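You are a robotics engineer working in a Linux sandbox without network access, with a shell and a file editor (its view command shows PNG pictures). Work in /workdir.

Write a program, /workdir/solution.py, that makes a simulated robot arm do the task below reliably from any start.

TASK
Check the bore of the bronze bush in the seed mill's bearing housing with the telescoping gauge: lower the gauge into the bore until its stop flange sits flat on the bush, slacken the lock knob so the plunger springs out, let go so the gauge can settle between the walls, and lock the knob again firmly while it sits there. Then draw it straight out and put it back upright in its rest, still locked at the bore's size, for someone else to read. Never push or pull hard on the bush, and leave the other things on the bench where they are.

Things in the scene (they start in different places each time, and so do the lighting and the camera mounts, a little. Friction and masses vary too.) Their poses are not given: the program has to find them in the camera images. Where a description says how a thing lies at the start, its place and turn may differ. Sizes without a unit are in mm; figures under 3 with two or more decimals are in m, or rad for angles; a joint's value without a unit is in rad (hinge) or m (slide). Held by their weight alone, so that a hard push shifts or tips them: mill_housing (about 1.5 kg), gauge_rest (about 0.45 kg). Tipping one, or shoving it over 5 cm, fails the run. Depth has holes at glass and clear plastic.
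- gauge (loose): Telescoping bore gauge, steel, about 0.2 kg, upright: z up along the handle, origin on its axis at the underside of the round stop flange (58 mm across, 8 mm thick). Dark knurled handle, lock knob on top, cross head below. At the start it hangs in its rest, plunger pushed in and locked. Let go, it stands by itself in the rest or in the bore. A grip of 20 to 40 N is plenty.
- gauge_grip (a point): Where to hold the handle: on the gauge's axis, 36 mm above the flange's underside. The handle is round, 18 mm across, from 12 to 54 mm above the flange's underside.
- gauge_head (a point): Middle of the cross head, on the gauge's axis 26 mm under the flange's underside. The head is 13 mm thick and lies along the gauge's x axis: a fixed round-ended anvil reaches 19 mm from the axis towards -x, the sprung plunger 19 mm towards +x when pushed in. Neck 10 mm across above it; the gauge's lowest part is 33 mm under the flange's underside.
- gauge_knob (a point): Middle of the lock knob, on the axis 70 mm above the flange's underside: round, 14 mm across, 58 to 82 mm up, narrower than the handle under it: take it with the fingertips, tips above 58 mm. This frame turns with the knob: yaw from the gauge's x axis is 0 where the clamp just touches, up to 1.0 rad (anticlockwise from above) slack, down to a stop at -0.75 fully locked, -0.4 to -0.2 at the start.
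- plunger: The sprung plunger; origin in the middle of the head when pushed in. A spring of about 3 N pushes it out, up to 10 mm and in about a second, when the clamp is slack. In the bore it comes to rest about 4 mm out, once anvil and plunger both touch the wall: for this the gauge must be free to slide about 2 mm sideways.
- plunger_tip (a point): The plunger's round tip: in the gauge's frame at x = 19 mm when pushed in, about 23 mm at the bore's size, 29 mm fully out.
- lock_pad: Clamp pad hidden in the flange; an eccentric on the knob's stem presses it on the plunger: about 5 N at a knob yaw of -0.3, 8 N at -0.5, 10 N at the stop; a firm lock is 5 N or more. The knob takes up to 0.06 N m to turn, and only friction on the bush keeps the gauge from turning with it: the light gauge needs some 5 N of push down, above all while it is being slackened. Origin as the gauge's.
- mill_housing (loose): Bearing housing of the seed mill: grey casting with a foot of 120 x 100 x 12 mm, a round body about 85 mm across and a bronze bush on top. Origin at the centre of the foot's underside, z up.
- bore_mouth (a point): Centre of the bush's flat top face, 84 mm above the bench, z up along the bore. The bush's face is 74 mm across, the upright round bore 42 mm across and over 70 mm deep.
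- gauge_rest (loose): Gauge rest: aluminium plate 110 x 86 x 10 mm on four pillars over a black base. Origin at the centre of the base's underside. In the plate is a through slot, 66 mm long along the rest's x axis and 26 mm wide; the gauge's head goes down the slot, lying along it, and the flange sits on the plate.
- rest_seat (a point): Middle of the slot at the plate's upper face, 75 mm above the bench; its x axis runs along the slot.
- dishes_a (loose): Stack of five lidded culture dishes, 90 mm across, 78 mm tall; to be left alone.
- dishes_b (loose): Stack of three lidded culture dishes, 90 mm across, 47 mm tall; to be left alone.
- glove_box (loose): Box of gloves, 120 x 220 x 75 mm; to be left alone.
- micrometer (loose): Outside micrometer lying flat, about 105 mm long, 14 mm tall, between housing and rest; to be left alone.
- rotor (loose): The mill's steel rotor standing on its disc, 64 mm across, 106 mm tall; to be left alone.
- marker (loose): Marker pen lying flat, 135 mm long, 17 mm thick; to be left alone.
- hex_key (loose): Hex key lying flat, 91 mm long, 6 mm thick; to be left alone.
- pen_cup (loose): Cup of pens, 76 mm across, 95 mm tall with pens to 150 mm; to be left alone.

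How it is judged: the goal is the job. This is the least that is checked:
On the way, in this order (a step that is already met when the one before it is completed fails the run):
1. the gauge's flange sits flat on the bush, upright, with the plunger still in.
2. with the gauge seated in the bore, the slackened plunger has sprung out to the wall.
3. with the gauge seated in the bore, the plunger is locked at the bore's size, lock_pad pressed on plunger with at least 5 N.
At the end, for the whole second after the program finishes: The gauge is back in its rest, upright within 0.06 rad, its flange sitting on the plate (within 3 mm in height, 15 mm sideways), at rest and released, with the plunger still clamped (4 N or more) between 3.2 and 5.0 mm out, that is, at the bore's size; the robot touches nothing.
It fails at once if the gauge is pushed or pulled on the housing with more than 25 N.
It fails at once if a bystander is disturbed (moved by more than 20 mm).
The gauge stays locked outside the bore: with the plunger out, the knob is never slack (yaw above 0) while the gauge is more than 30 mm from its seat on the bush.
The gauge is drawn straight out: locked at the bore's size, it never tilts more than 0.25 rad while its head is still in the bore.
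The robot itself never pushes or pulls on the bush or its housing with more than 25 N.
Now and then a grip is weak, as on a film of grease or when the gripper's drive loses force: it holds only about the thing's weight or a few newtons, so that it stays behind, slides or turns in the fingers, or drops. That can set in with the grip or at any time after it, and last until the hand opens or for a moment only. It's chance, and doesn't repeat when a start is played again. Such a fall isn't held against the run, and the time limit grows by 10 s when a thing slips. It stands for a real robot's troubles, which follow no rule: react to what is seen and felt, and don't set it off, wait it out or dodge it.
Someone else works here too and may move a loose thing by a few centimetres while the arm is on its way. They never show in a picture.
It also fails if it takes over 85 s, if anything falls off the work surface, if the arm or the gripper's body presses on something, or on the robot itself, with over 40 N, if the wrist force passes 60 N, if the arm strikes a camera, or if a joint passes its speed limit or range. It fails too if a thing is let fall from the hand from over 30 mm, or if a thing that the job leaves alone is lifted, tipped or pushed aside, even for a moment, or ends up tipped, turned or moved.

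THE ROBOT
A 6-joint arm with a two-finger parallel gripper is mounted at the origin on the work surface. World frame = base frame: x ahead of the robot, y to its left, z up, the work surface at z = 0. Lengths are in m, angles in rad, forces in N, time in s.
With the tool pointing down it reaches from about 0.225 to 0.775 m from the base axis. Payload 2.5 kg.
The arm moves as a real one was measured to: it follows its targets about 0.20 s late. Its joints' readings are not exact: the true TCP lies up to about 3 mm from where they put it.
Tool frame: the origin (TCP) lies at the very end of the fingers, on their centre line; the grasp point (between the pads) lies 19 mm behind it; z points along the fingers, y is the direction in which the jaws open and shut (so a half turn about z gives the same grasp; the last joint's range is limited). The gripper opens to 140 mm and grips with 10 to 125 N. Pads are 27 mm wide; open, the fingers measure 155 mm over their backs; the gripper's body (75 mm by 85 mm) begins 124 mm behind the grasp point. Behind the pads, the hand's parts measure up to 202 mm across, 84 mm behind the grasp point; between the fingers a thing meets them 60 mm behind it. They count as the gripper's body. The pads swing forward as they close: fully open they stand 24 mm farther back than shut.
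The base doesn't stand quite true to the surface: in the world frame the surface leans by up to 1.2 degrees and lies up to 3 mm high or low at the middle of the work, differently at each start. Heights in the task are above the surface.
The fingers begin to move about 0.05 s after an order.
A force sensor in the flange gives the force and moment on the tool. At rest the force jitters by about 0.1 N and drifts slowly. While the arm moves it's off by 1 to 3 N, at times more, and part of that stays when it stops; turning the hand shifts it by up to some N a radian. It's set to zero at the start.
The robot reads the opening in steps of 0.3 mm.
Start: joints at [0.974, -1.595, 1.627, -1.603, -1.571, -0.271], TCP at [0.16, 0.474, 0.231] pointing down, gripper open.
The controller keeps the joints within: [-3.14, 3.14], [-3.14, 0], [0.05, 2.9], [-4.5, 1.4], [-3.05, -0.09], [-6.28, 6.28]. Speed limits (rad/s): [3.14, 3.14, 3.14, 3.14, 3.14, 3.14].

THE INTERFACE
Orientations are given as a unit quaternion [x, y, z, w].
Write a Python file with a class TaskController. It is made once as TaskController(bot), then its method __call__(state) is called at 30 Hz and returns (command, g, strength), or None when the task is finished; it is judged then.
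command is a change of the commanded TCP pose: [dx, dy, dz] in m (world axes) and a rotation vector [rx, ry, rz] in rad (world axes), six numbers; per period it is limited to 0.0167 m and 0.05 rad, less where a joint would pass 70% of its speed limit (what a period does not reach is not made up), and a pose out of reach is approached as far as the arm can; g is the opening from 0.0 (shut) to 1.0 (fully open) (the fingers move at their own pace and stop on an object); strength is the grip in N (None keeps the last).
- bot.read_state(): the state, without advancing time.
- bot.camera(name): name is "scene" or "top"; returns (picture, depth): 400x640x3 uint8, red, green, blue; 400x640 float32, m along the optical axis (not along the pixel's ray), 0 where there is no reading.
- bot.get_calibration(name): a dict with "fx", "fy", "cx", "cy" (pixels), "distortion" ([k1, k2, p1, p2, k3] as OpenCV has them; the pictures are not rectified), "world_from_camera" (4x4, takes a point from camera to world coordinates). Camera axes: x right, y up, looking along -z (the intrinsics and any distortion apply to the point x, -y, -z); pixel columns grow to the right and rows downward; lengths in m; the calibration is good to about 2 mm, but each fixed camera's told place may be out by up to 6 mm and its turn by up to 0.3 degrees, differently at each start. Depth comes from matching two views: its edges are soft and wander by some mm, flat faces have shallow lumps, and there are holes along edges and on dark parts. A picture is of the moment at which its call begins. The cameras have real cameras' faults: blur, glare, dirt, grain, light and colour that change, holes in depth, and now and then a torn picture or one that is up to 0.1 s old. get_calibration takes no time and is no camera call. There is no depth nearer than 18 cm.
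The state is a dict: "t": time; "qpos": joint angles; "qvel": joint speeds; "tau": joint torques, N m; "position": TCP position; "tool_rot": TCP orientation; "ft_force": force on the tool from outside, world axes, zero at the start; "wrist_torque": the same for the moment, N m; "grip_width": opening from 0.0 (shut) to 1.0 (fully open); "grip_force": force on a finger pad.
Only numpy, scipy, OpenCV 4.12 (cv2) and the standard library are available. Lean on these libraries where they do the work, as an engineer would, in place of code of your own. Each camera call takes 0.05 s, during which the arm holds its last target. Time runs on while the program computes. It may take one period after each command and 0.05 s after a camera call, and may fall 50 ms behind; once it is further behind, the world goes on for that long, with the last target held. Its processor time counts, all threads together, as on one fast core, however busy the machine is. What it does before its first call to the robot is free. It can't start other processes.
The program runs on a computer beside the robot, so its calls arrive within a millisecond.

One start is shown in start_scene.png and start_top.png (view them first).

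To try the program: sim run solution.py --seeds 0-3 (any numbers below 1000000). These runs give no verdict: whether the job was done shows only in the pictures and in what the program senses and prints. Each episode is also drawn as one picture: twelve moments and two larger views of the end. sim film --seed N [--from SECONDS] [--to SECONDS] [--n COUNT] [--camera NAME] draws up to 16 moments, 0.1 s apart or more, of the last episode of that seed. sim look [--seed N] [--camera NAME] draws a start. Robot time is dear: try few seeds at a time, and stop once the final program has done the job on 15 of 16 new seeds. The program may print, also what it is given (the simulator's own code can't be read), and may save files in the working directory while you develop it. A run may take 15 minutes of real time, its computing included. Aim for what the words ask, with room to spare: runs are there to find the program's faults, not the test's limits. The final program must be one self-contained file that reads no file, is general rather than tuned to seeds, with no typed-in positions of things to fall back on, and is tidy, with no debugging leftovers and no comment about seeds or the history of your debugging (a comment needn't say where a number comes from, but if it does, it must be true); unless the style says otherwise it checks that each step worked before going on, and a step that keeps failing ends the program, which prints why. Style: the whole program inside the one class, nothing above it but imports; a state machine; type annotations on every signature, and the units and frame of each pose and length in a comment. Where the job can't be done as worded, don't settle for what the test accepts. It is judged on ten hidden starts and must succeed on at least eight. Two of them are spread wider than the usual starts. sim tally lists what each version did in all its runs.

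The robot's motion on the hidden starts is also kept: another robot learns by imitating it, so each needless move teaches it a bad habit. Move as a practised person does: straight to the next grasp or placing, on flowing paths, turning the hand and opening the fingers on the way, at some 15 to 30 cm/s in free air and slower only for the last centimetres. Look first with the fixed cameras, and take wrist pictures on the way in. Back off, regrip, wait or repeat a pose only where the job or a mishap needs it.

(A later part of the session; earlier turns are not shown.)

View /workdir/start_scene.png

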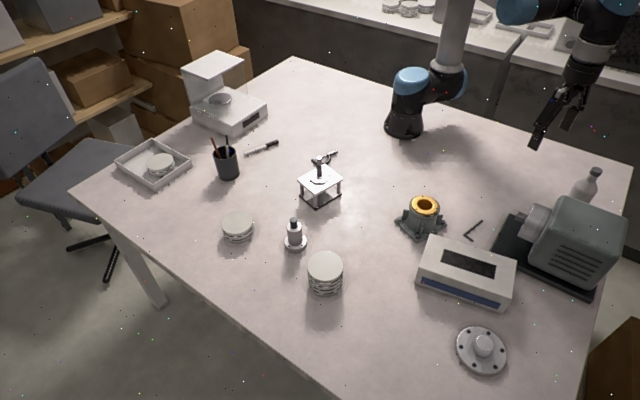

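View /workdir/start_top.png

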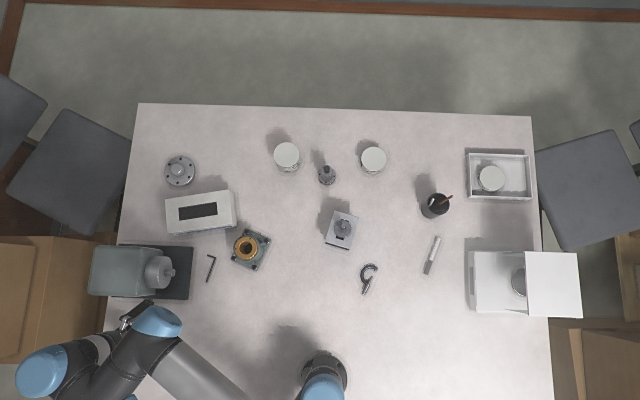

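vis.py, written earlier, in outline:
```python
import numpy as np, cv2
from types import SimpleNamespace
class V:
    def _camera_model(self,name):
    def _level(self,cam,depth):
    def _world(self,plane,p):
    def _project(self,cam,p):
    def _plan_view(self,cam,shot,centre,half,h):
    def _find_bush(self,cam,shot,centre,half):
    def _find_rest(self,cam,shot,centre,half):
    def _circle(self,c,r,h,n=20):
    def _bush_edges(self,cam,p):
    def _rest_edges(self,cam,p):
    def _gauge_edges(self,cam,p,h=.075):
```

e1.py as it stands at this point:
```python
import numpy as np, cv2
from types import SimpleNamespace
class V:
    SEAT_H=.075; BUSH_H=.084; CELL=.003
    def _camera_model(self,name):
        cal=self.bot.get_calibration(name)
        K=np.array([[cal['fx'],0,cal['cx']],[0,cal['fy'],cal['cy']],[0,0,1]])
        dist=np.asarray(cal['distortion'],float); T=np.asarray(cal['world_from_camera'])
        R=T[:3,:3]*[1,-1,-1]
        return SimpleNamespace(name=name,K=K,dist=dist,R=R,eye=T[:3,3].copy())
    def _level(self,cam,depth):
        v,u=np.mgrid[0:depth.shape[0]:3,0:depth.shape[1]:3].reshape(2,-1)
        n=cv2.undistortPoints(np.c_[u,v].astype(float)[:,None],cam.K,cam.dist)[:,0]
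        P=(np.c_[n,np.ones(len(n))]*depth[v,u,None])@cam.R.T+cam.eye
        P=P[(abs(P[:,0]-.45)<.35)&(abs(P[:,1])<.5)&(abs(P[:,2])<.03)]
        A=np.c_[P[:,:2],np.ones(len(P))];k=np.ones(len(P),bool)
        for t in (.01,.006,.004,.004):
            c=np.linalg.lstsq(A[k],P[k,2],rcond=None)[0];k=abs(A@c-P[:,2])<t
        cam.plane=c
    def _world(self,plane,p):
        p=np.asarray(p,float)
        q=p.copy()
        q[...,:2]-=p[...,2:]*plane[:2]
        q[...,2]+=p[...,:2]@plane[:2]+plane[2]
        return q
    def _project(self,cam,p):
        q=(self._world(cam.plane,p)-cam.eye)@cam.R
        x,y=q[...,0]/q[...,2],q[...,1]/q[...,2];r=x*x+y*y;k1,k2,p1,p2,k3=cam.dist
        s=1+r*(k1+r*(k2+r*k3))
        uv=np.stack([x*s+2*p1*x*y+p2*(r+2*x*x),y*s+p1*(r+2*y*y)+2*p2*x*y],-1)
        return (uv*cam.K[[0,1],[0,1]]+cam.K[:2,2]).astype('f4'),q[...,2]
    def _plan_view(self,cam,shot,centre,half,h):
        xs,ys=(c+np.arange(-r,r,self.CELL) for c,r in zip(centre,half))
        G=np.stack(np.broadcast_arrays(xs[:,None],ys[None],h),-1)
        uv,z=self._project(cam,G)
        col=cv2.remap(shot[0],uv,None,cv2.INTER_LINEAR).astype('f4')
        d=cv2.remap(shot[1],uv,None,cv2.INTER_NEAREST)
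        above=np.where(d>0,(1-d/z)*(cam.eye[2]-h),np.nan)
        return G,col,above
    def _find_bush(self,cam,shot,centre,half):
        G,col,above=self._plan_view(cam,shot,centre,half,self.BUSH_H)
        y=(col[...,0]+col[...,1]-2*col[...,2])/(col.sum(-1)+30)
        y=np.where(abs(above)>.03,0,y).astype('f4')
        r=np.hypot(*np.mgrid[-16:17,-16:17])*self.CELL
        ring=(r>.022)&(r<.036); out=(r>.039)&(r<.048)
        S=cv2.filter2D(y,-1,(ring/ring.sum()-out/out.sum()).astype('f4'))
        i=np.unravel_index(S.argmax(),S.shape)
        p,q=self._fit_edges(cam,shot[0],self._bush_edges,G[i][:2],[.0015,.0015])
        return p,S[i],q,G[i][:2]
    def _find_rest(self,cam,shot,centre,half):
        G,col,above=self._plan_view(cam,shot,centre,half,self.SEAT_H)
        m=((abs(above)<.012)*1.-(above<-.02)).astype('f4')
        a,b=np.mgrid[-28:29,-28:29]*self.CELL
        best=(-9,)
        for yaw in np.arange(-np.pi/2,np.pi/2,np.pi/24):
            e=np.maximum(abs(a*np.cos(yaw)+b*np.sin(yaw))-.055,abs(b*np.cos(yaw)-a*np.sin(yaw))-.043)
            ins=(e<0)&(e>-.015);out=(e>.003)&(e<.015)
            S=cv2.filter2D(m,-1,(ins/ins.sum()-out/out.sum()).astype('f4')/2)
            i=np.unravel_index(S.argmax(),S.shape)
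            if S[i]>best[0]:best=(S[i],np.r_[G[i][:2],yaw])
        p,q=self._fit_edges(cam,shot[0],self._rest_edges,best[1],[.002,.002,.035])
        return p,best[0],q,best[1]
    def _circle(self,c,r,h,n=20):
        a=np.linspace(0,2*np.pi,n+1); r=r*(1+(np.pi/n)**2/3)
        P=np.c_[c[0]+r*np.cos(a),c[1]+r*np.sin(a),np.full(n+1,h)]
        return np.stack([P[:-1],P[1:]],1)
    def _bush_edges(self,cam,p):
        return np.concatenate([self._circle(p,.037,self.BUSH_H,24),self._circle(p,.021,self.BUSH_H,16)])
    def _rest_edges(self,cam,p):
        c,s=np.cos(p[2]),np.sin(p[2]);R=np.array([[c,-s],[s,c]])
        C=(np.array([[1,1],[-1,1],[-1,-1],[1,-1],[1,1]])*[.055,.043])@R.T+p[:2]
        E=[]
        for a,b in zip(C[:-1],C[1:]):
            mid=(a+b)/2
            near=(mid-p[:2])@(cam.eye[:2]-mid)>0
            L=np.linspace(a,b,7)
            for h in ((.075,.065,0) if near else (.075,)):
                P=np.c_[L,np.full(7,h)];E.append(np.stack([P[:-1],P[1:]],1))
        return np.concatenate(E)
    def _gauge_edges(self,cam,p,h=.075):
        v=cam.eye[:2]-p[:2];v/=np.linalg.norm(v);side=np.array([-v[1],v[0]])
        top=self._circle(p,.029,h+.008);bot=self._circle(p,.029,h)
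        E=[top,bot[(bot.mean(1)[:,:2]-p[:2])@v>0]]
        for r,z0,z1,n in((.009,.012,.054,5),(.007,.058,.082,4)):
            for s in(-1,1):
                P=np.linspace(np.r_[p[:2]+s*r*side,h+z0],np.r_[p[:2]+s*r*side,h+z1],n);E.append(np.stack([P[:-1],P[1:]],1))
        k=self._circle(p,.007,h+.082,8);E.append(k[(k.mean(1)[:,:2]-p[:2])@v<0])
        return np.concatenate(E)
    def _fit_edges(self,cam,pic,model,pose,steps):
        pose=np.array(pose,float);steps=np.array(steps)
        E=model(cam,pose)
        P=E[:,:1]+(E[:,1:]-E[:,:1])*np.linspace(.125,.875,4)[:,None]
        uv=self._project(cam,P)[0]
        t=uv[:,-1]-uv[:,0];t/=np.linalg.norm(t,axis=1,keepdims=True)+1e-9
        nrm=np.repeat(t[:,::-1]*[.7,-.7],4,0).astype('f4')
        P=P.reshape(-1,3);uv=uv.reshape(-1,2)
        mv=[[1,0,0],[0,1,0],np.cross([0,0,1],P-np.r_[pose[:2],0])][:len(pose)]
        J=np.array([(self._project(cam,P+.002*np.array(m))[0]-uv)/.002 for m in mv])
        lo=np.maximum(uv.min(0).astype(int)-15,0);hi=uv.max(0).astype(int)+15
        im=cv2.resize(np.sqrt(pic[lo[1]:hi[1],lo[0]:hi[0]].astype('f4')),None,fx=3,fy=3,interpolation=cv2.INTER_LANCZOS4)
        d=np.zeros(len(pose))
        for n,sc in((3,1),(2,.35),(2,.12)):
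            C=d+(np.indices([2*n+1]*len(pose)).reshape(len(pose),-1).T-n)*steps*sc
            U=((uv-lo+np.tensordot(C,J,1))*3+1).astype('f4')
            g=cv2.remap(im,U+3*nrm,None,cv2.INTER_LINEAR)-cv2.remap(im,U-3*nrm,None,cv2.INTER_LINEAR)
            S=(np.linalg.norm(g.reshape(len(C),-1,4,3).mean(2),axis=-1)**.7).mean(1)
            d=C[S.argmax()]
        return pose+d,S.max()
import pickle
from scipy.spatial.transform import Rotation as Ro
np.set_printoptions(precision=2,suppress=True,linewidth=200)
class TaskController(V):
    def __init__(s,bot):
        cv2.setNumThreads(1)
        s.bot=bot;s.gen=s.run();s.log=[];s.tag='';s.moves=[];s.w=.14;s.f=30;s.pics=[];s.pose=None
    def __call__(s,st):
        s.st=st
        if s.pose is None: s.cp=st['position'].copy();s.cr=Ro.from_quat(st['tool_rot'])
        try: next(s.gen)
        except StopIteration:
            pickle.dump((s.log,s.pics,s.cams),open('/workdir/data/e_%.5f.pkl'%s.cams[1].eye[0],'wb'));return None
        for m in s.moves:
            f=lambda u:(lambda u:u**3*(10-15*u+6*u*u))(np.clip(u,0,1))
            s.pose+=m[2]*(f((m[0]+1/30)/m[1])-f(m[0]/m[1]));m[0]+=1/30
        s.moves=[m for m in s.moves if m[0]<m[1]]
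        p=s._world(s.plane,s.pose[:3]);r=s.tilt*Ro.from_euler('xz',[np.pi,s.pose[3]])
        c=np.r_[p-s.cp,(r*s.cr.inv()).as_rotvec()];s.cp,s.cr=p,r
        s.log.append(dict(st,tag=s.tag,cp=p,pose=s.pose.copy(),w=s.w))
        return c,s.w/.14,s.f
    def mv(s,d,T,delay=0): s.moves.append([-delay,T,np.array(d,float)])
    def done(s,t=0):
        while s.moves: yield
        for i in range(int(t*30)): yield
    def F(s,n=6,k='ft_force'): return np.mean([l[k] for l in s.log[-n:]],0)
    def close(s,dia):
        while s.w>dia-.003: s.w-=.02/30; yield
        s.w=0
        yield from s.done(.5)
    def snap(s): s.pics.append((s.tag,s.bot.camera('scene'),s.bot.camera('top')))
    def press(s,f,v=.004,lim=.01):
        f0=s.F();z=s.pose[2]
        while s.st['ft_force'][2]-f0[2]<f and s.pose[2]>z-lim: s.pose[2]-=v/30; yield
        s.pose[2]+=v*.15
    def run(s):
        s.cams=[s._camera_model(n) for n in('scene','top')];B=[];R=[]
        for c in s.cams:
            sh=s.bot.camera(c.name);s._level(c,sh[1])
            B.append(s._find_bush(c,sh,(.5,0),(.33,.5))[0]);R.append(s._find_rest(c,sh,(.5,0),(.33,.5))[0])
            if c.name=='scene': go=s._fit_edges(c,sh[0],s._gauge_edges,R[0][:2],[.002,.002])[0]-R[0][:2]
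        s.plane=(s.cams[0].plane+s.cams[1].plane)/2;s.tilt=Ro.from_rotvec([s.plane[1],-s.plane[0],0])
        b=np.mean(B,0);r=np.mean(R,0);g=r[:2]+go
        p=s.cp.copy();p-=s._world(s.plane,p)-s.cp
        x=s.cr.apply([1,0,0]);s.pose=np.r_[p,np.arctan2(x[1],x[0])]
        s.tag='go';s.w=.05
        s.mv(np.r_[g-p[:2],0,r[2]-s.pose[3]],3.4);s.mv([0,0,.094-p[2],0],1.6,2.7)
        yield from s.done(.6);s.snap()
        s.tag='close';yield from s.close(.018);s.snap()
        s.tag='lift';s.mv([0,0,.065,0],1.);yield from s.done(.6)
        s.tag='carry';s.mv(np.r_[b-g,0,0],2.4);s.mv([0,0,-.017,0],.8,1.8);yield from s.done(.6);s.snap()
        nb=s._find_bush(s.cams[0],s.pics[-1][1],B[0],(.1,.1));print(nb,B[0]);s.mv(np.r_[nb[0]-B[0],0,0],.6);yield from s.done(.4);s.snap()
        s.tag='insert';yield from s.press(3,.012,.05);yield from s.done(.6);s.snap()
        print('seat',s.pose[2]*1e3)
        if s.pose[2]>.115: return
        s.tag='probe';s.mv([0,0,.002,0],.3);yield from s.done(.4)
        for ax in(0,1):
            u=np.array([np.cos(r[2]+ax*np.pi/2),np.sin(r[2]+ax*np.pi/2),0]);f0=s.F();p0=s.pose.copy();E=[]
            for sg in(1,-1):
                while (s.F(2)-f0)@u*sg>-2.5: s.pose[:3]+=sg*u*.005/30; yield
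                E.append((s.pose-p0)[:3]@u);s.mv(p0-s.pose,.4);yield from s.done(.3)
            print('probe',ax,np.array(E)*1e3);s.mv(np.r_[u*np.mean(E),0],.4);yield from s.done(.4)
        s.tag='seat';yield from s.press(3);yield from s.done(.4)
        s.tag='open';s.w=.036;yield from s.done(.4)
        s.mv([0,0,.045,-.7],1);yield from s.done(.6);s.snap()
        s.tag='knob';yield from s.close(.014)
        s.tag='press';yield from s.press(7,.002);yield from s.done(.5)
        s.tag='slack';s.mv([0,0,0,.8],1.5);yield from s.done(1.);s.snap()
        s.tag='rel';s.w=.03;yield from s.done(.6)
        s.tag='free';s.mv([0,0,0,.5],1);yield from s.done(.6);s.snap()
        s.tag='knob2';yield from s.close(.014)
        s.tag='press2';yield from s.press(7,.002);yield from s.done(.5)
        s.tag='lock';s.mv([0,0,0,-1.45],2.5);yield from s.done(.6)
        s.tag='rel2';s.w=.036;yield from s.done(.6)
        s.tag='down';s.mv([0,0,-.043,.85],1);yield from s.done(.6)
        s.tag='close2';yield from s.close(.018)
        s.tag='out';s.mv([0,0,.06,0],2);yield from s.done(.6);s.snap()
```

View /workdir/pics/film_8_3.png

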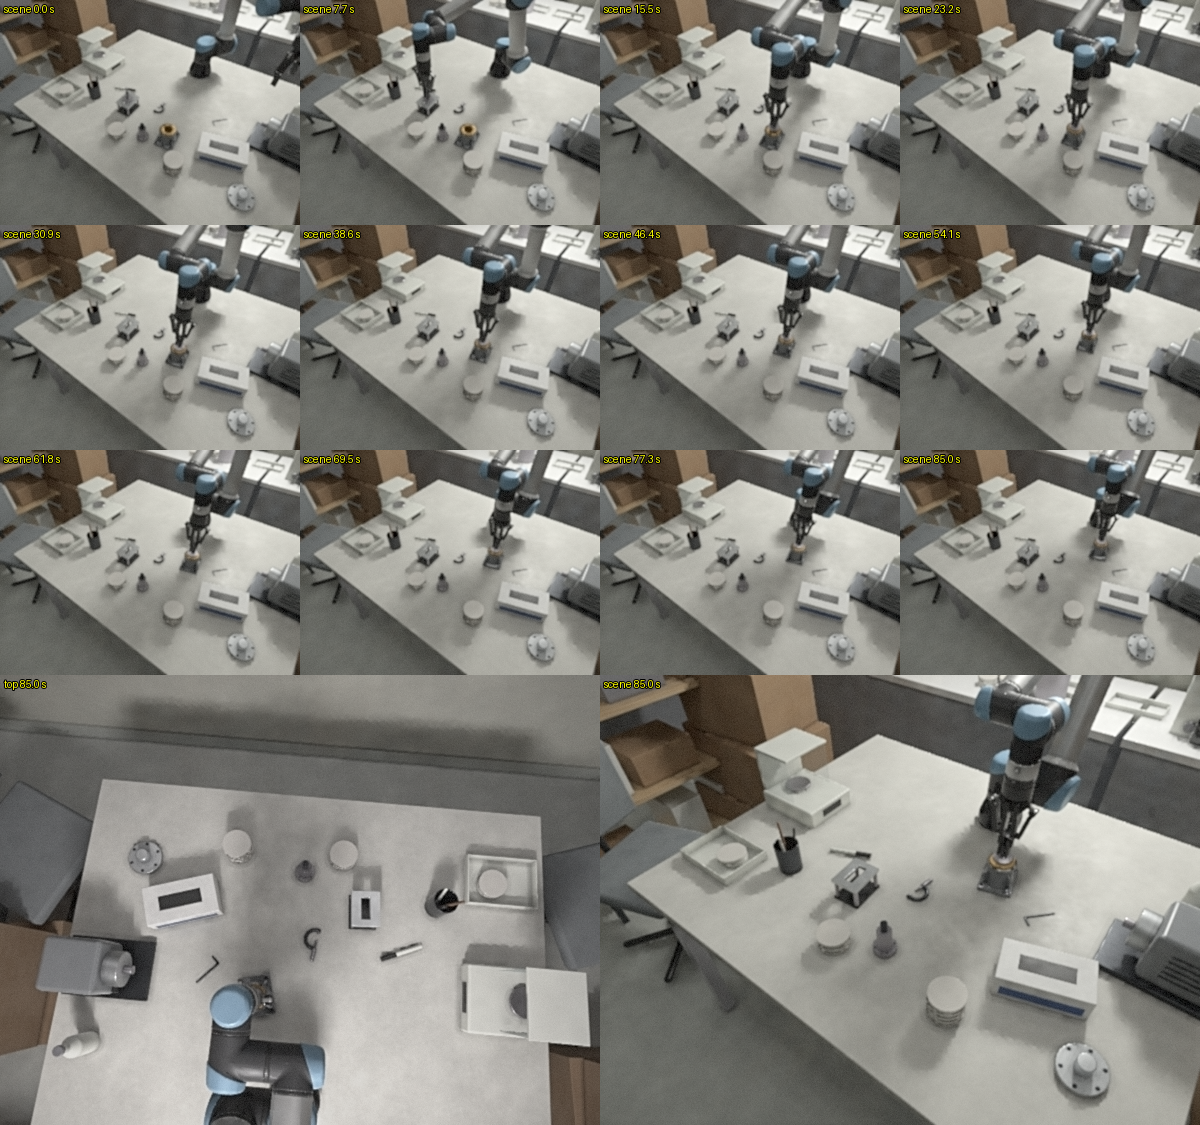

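```bash
cd /workdir; python3 - <<'E'
s=open('e1.py').read()
s=s.replace("s.pose[2]-=v/30; yield","s.pose[2]-=v/30; s.pose[:2]+=adm*np.clip(s.side()-np.clip(s.side(),-.2,.2),-3,3)/30; yield")
s=s.replace("lim=.01):","lim=.01,adm=0):")
s=s.replace("    def snap","    def side(s): m=s.st['wrist_torque']-s.m0; return np.array([-m[1],m[0]])/.27\n    def snap")
s=s.replace("s.tag='insert';yield from s.press(3,.012,.05)","s.m0=s.F(6,'wrist_torque');s.tag='insert';yield from s.press(5,.012,.05,.002)")
s=s.replace("while (s.F(2)-f0)@u*sg>-2.5:","while s.side()@u[:2]*sg>-1 and abs(s.pose-p0).max()<.015:")
open('e1.py','w').write(s)
E
sim run e1.py --seeds 3;python3 pl.py data/e_0.31012.pkl 12 33 a.png; python3 pl.py data/e_0.31012.pkl 31 70 b.png
```

View /workdir/a.png

View /workdir/b.png

```text
seed 3: ran (52.03 s, 0.2 s of it while the program computed)
  peaks (forces smoothed over 0.04 s; joint_speed as a share of its limit): {'wrist_N': 12.69, 'joint_speed': 0.45}; upsets: ['mill_housing was moved 25 mm at 10.2 s']
  printed:
    (array([0.6 , 0.16]), np.float32(0.23001815), np.float32(2.2441123), array([0.61, 0.17])) [0.62 0.14]
    seat 103.39999999999972
    probe 0 [ 4.67 -1.67]
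    probe 1 [ 8. -9.]
seed 3 drawn, picture: /workdir/pics/film_9_3.png
1 run
```

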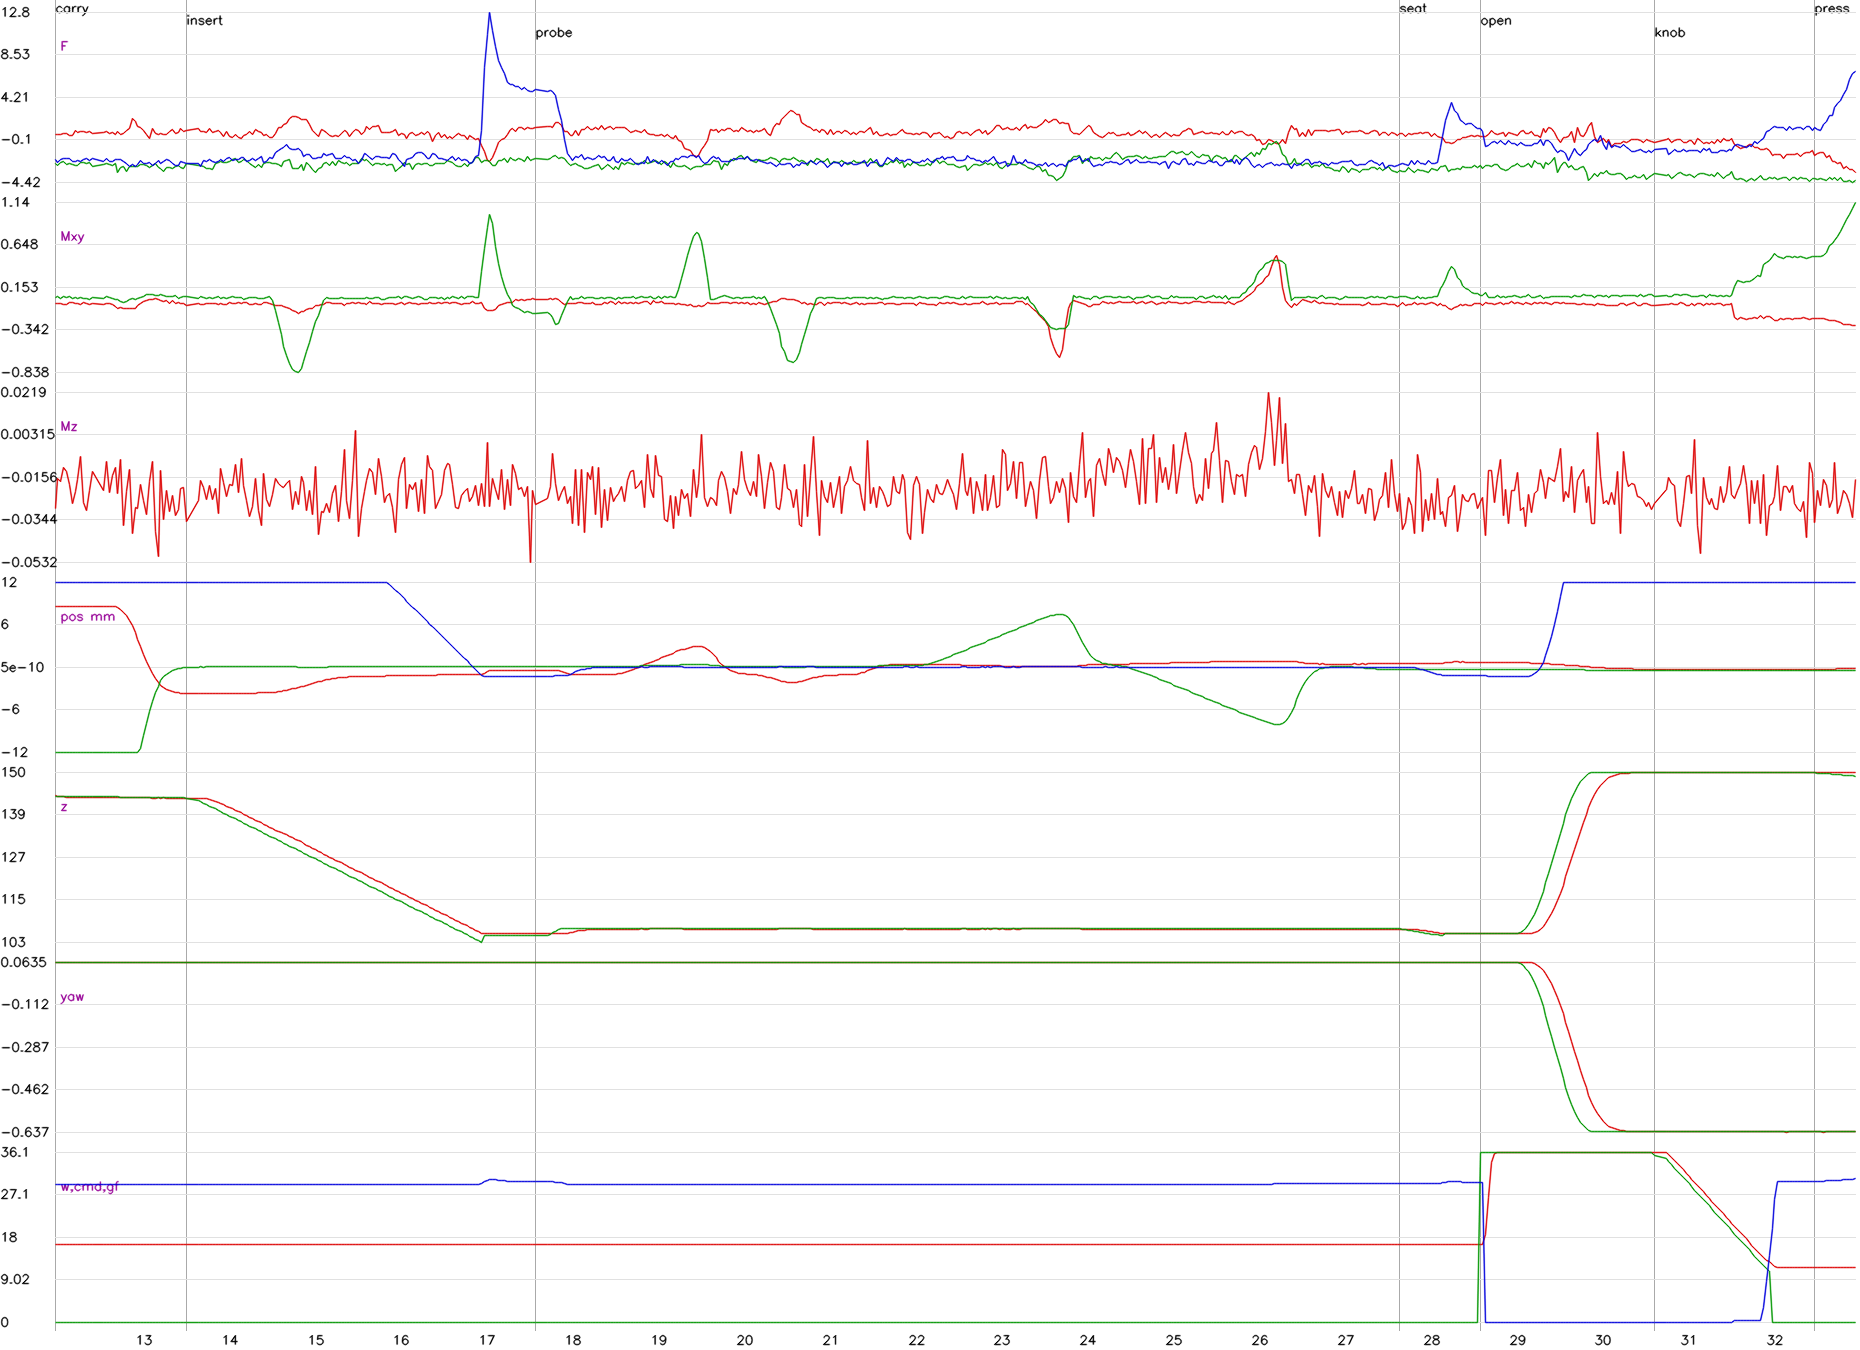

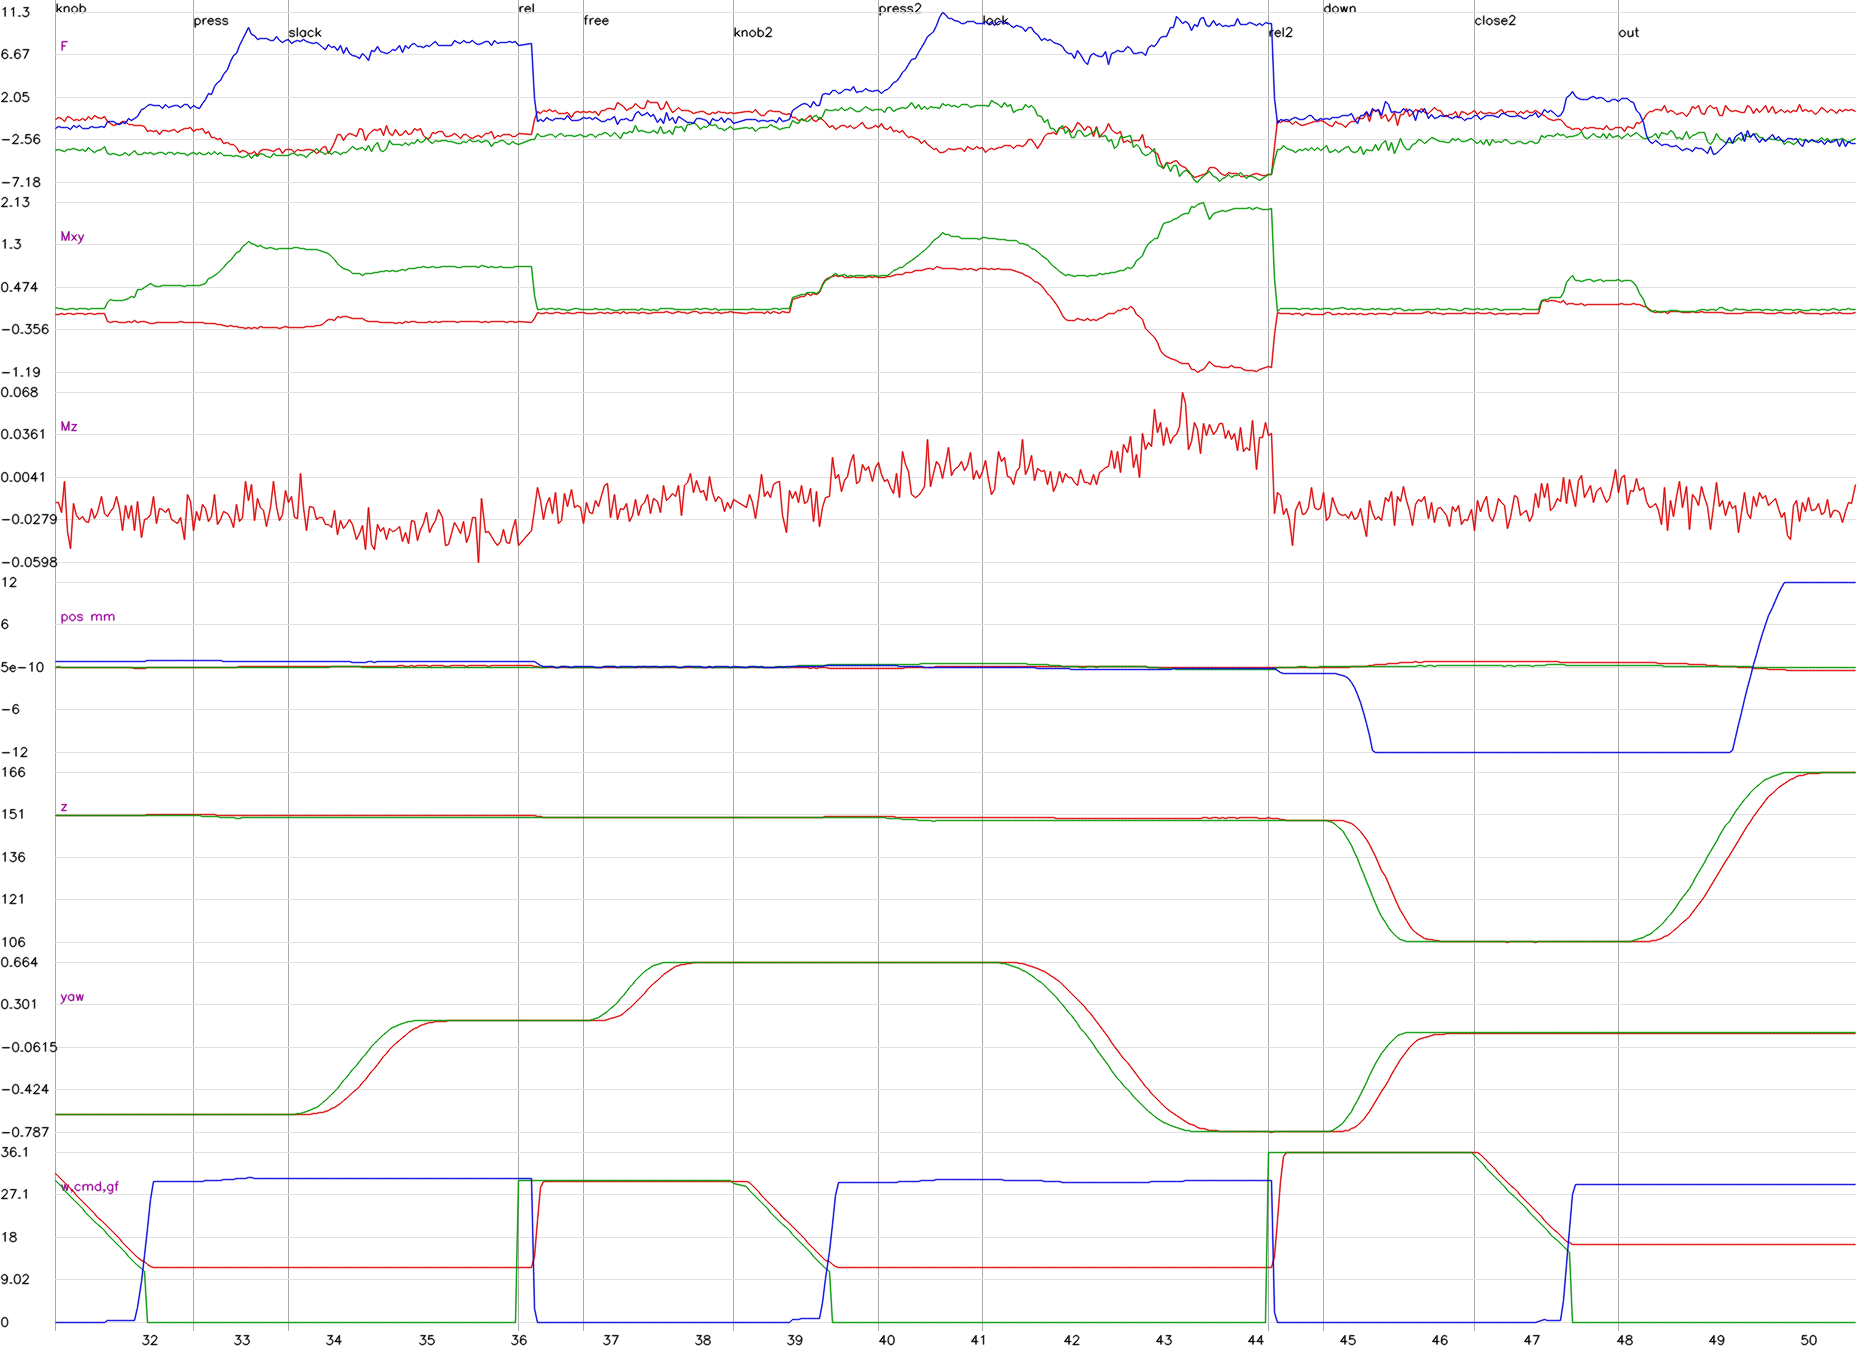

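```bash
cd /workdir; cat > an.py <<'E'
import pickle,numpy as np,cv2
from vis import V
from scipy.spatial.transform import Rotation as Ro
np.set_printoptions(precision=2,suppress=True,linewidth=200)
log,pics,cams=pickle.load(open('data/e_0.31012.pkl','rb'));v=V()
for tag in('close','knob','knob2','close2'):
    L=[l for l in log if l['tag']==tag];m0=np.mean([l['wrist_torque'] for l in L[:8]],0);f0=np.mean([l['ft_force'] for l in L[:8]],0)
    i=next(i for i,l in enumerate(L) if l['grip_force']>0);print(tag)
    for l in L[i-1:]:
        R=Ro.from_quat(l['tool_rot']).inv()
        print(' %.2f %.2f gf %.2f'%(l['w']*1e3,l['grip_width']*140,l['grip_force']),R.apply(l['wrist_torque']-m0),R.apply(l['ft_force']-f0))
        if l['grip_force']>28:break
for tag in('slack','free','lock','down'):
    L=[l for l in log if l['tag']==tag];print(tag)
    for i in range(0,len(L)-5,6):
        print(' %.2f'%L[i]['pose'][3],np.mean([Ro.from_quat(l['tool_rot']).inv().apply(l['wrist_torque']) for l in L[i:i+6]],0)*[1,1,-1e3])
T=[]
for tag,s,t in pics:
    l=[l for l in log if l['tag']==tag][-1]
    o=v._project(cams[0],np.r_[l['pose'][:2],.11])[0].astype(int)-36
    im=cv2.resize(s[0][o[1]:o[1]+72,o[0]:o[0]+72,::-1],None,fx=6,fy=6,interpolation=cv2.INTER_CUBIC);cv2.putText(im,tag,(5,15),0,.6,(0,0,255));T.append(im)
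T+=[cv2.resize(pics[i][2][0][100:316,220:436,::-1],(432,432)) for i in(0,3,5)]
cv2.imwrite('a.png',np.vstack([np.hstack(T[i:i+4]) for i in(0,4,8)]))
E
python3 an.py
```

View /workdir/a.png

```text
close
 20.67 22.08 gf 0.00 [ 0.    0.01 -0.01] [-0.18 -0.3  -0.08]
 20.00 21.46 gf 0.01 [0.06 0.03 0.01] [ 0.03 -0.52 -0.12]
 19.33 20.84 gf 0.00 [0.07 0.02 0.  ] [ 0.34 -0.73 -0.22]
 18.67 20.21 gf 0.00 [ 0.05  0.03 -0.02] [ 0.22 -0.19 -0.38]
 18.00 19.59 gf 0.01 [0.05 0.03 0.02] [ 0.08 -0.13 -0.57]
 17.33 18.97 gf 0.01 [ 0.05  0.01 -0.  ] [-0.13 -0.35 -0.07]
 16.67 18.35 gf 0.01 [ 0.05  0.02 -0.01] [ 0.09 -0.25 -0.17]
 16.00 17.73 gf 4.73 [-0.09 -0.15 -0.01] [-0.16  0.52 -1.73]
 15.33 17.11 gf 12.14 [-0.03 -0.24  0.  ] [-0.89 -0.2  -1.85]
 14.67 16.79 gf 19.57 [ 0.03 -0.31  0.  ] [-0.87 -0.35 -2.36]
 0.00 16.48 gf 27.15 [ 0.07 -0.36 -0.01] [-1.18 -0.12 -2.89]
 0.00 16.48 gf 29.17 [ 0.01 -0.31  0.01] [-0.89 -0.1  -2.43]
knob
 19.33 20.84 gf 0.00 [ 0.01  0.   -0.  ] [-0.03 -0.37  0.  ]
 18.67 20.21 gf 0.30 [-0.19  0.01 -0.  ] [-0.09  0.51 -0.59]
 18.00 19.59 gf 0.34 [-0.25 -0.04 -0.01] [-0.23  0.75 -0.68]
 17.33 18.97 gf 0.35 [-0.22 -0.04 -0.01] [-0.43  0.74 -0.6 ]
 16.67 18.35 gf 0.35 [-0.22 -0.03 -0.02] [-0.28  0.77 -0.45]
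 16.00 17.73 gf 0.35 [-0.24 -0.03 -0.01] [-0.08  0.85 -0.37]
 15.33 16.79 gf 0.34 [-0.23 -0.03  0.01] [ 0.03  0.62 -0.53]
 14.67 16.17 gf 0.34 [-0.24 -0.05 -0.01] [-0.1   0.5  -0.47]
 14.00 15.55 gf 0.37 [-0.25 -0.07 -0.  ] [-0.21  0.91 -0.97]
 13.33 14.93 gf 0.41 [-0.27 -0.09 -0.01] [-0.35  0.74 -0.78]
 12.67 14.31 gf 0.39 [-0.24 -0.1   0.01] [-0.63  0.56 -1.02]
 12.00 13.68 gf 3.12 [-0.35 -0.19 -0.01] [-0.4   0.88 -1.25]
 11.33 13.06 gf 8.61 [-0.34 -0.22  0.01] [-0.37  0.83 -2.01]
 10.67 12.75 gf 14.19 [-0.36 -0.24  0.  ] [-0.57  0.8  -2.11]
 0.00 12.13 gf 19.93 [-0.41 -0.27  0.  ] [-0.95  1.16 -2.39]
 0.00 11.82 gf 25.96 [-0.44 -0.28 -0.  ] [-0.91  1.   -2.49]
 0.00 11.51 gf 29.89 [-0.42 -0.25 -0.02] [-0.86  1.19 -2.42]
knob2
 19.33 20.84 gf 0.00 [ 0.01  0.   -0.01] [-0.04 -0.14 -0.11]
 18.67 20.21 gf 0.53 [ 0.34 -0.02  0.01] [ 0.17 -0.92 -1.08]
 18.00 19.59 gf 0.56 [ 0.37 -0.03  0.  ] [ 0.   -0.82 -1.33]
 17.33 18.97 gf 0.61 [ 0.41 -0.03  0.01] [-0.27 -0.9  -1.59]
 16.67 18.35 gf 0.67 [ 0.44 -0.03 -0.  ] [ 0.09 -1.26 -1.73]
 16.00 17.73 gf 0.66 [ 0.43 -0.03  0.01] [-0.05 -1.19 -1.83]
 15.33 16.79 gf 0.72 [ 0.49 -0.03  0.01] [ 0.15 -0.89 -1.75]
 14.67 16.17 gf 0.70 [ 0.46 -0.05  0.  ] [ 0.42 -0.93 -1.38]
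 14.00 15.55 gf 0.75 [ 0.49 -0.03  0.03] [ 0.2  -1.57 -2.05]
 13.33 14.93 gf 0.73 [ 0.47 -0.02  0.  ] [ 0.17 -1.66 -1.66]
 12.67 14.31 gf 0.77 [ 0.52 -0.03  0.03] [ 0.24 -1.14 -1.65]
 12.00 13.68 gf 4.15 [ 0.72 -0.03  0.02] [ 0.25 -1.44 -2.9 ]
 11.33 13.06 gf 9.27 [ 0.85 -0.04  0.01] [ 0.46 -2.26 -2.97]
 10.67 12.75 gf 14.87 [ 0.91 -0.05  0.01] [ 0.   -2.55 -2.82]
 0.00 12.13 gf 20.77 [ 0.95 -0.08 -0.01] [ 0.16 -2.39 -3.25]
 0.00 11.82 gf 26.86 [ 0.99 -0.1   0.  ] [-0.1  -2.66 -3.31]
 0.00 11.51 gf 29.54 [ 0.96 -0.09 -0.  ] [ 0.   -2.55 -2.94]
close2
 22.00 23.64 gf 0.00 [-0.01  0.01 -0.01] [ 0.26  0.1  -0.41]
 21.33 23.01 gf 0.08 [-0.  0. -0.] [0.06 0.   0.14]
 20.67 22.39 gf 0.36 [ 0.24 -0.16 -0.02] [-0.19 -0.69 -0.23]
 20.00 21.46 gf 0.45 [ 0.26 -0.18 -0.  ] [-0.23 -0.49 -0.76]
 19.33 20.84 gf 0.40 [ 0.24 -0.19 -0.02] [-0.62 -0.82 -0.46]
 18.67 20.21 gf 0.42 [ 0.26 -0.22  0.01] [-0.7  -0.81 -0.66]
 18.00 19.59 gf 0.41 [ 0.26 -0.21  0.  ] [-0.77 -0.66 -0.45]
 17.33 18.97 gf 0.39 [ 0.24 -0.22 -0.  ] [-0.69 -0.97 -0.01]
 16.67 18.35 gf 0.40 [ 0.23 -0.22 -0.  ] [-0.65 -0.76 -0.12]
 16.00 17.73 gf 4.60 [ 0.26 -0.31 -0.02] [-1.05 -0.93 -0.64]
 15.33 17.11 gf 12.13 [ 0.19 -0.51 -0.  ] [-1.39 -0.55 -2.08]
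 14.67 16.79 gf 19.56 [ 0.22 -0.58 -0.02] [-1.5  -0.71 -2.3 ]
 0.00 16.48 gf 27.12 [ 0.22 -0.66 -0.01] [-1.77 -0.7  -2.69]
 0.00 16.48 gf 29.16 [ 0.2  -0.56  0.  ] [-1.63 -0.8  -2.15]
slack
 -0.64 [ -0.99  -0.8  -12.51]
 -0.61 [ -0.93  -0.8  -23.63]
 -0.52 [ -0.69  -0.77 -31.29]
 -0.35 [ -0.46  -0.64 -34.62]
 -0.15 [ -0.39  -0.66 -36.97]
 0.02 [ -0.3   -0.76 -35.05]
 0.13 [ -0.17  -0.83 -34.79]
 0.16 [ -0.1   -0.88 -31.98]
 0.16 [ -0.06  -0.89 -33.07]
 0.16 [ -0.06  -0.89 -34.41]
 0.16 [ -0.06  -0.89 -31.63]
 0.16 [ -0.06  -0.89 -41.34]
free
 0.16 [ -0.03  -0.04 -19.87]
 0.21 [ -0.03  -0.04 -12.11]
 0.35 [ -0.02  -0.04 -20.06]
 0.53 [ -0.02  -0.04 -16.56]
 0.65 [  0.    -0.05 -11.73]
 0.66 [ 0.   -0.04 -5.3 ]
 0.66 [ 0.01 -0.05 -4.51]
 0.66 [ -0.    -0.05 -13.26]
lock
 0.66 [  1.53  -0.61 -17.46]
 0.65 [  1.49  -0.61 -14.65]
 0.61 [ 1.31 -0.62 -5.92]
 0.51 [ 0.88 -0.65 -7.81]
 0.36 [ 0.26 -0.69  2.45]
 0.17 [ 0.05 -0.71  2.04]
 -0.04 [-0.05 -0.73  7.7 ]
 -0.26 [-0.08 -0.79 16.61]
 -0.45 [-0.39 -0.93 20.21]
 -0.61 [-1.23 -1.   44.91]
 -0.72 [-1.84 -0.88 56.71]
 -0.77 [-2.17 -0.76 54.48]
 -0.79 [-2.12 -0.65 57.41]
 -0.79 [-2.17 -0.63 52.39]
 -0.79 [-2.24 -0.61 47.23]
down
 -0.79 [ -0.07  -0.   -18.4 ]
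 -0.71 [ -0.08   0.   -24.29]
 -0.47 [ -0.07  -0.   -25.02]
 -0.16 [ -0.06  -0.02 -19.05]
 0.03 [ -0.04  -0.03 -15.06]
 0.06 [ -0.03  -0.03 -15.67]
 0.06 [ -0.04  -0.04 -23.94]
 0.06 [ -0.04  -0.04 -23.6 ]
```

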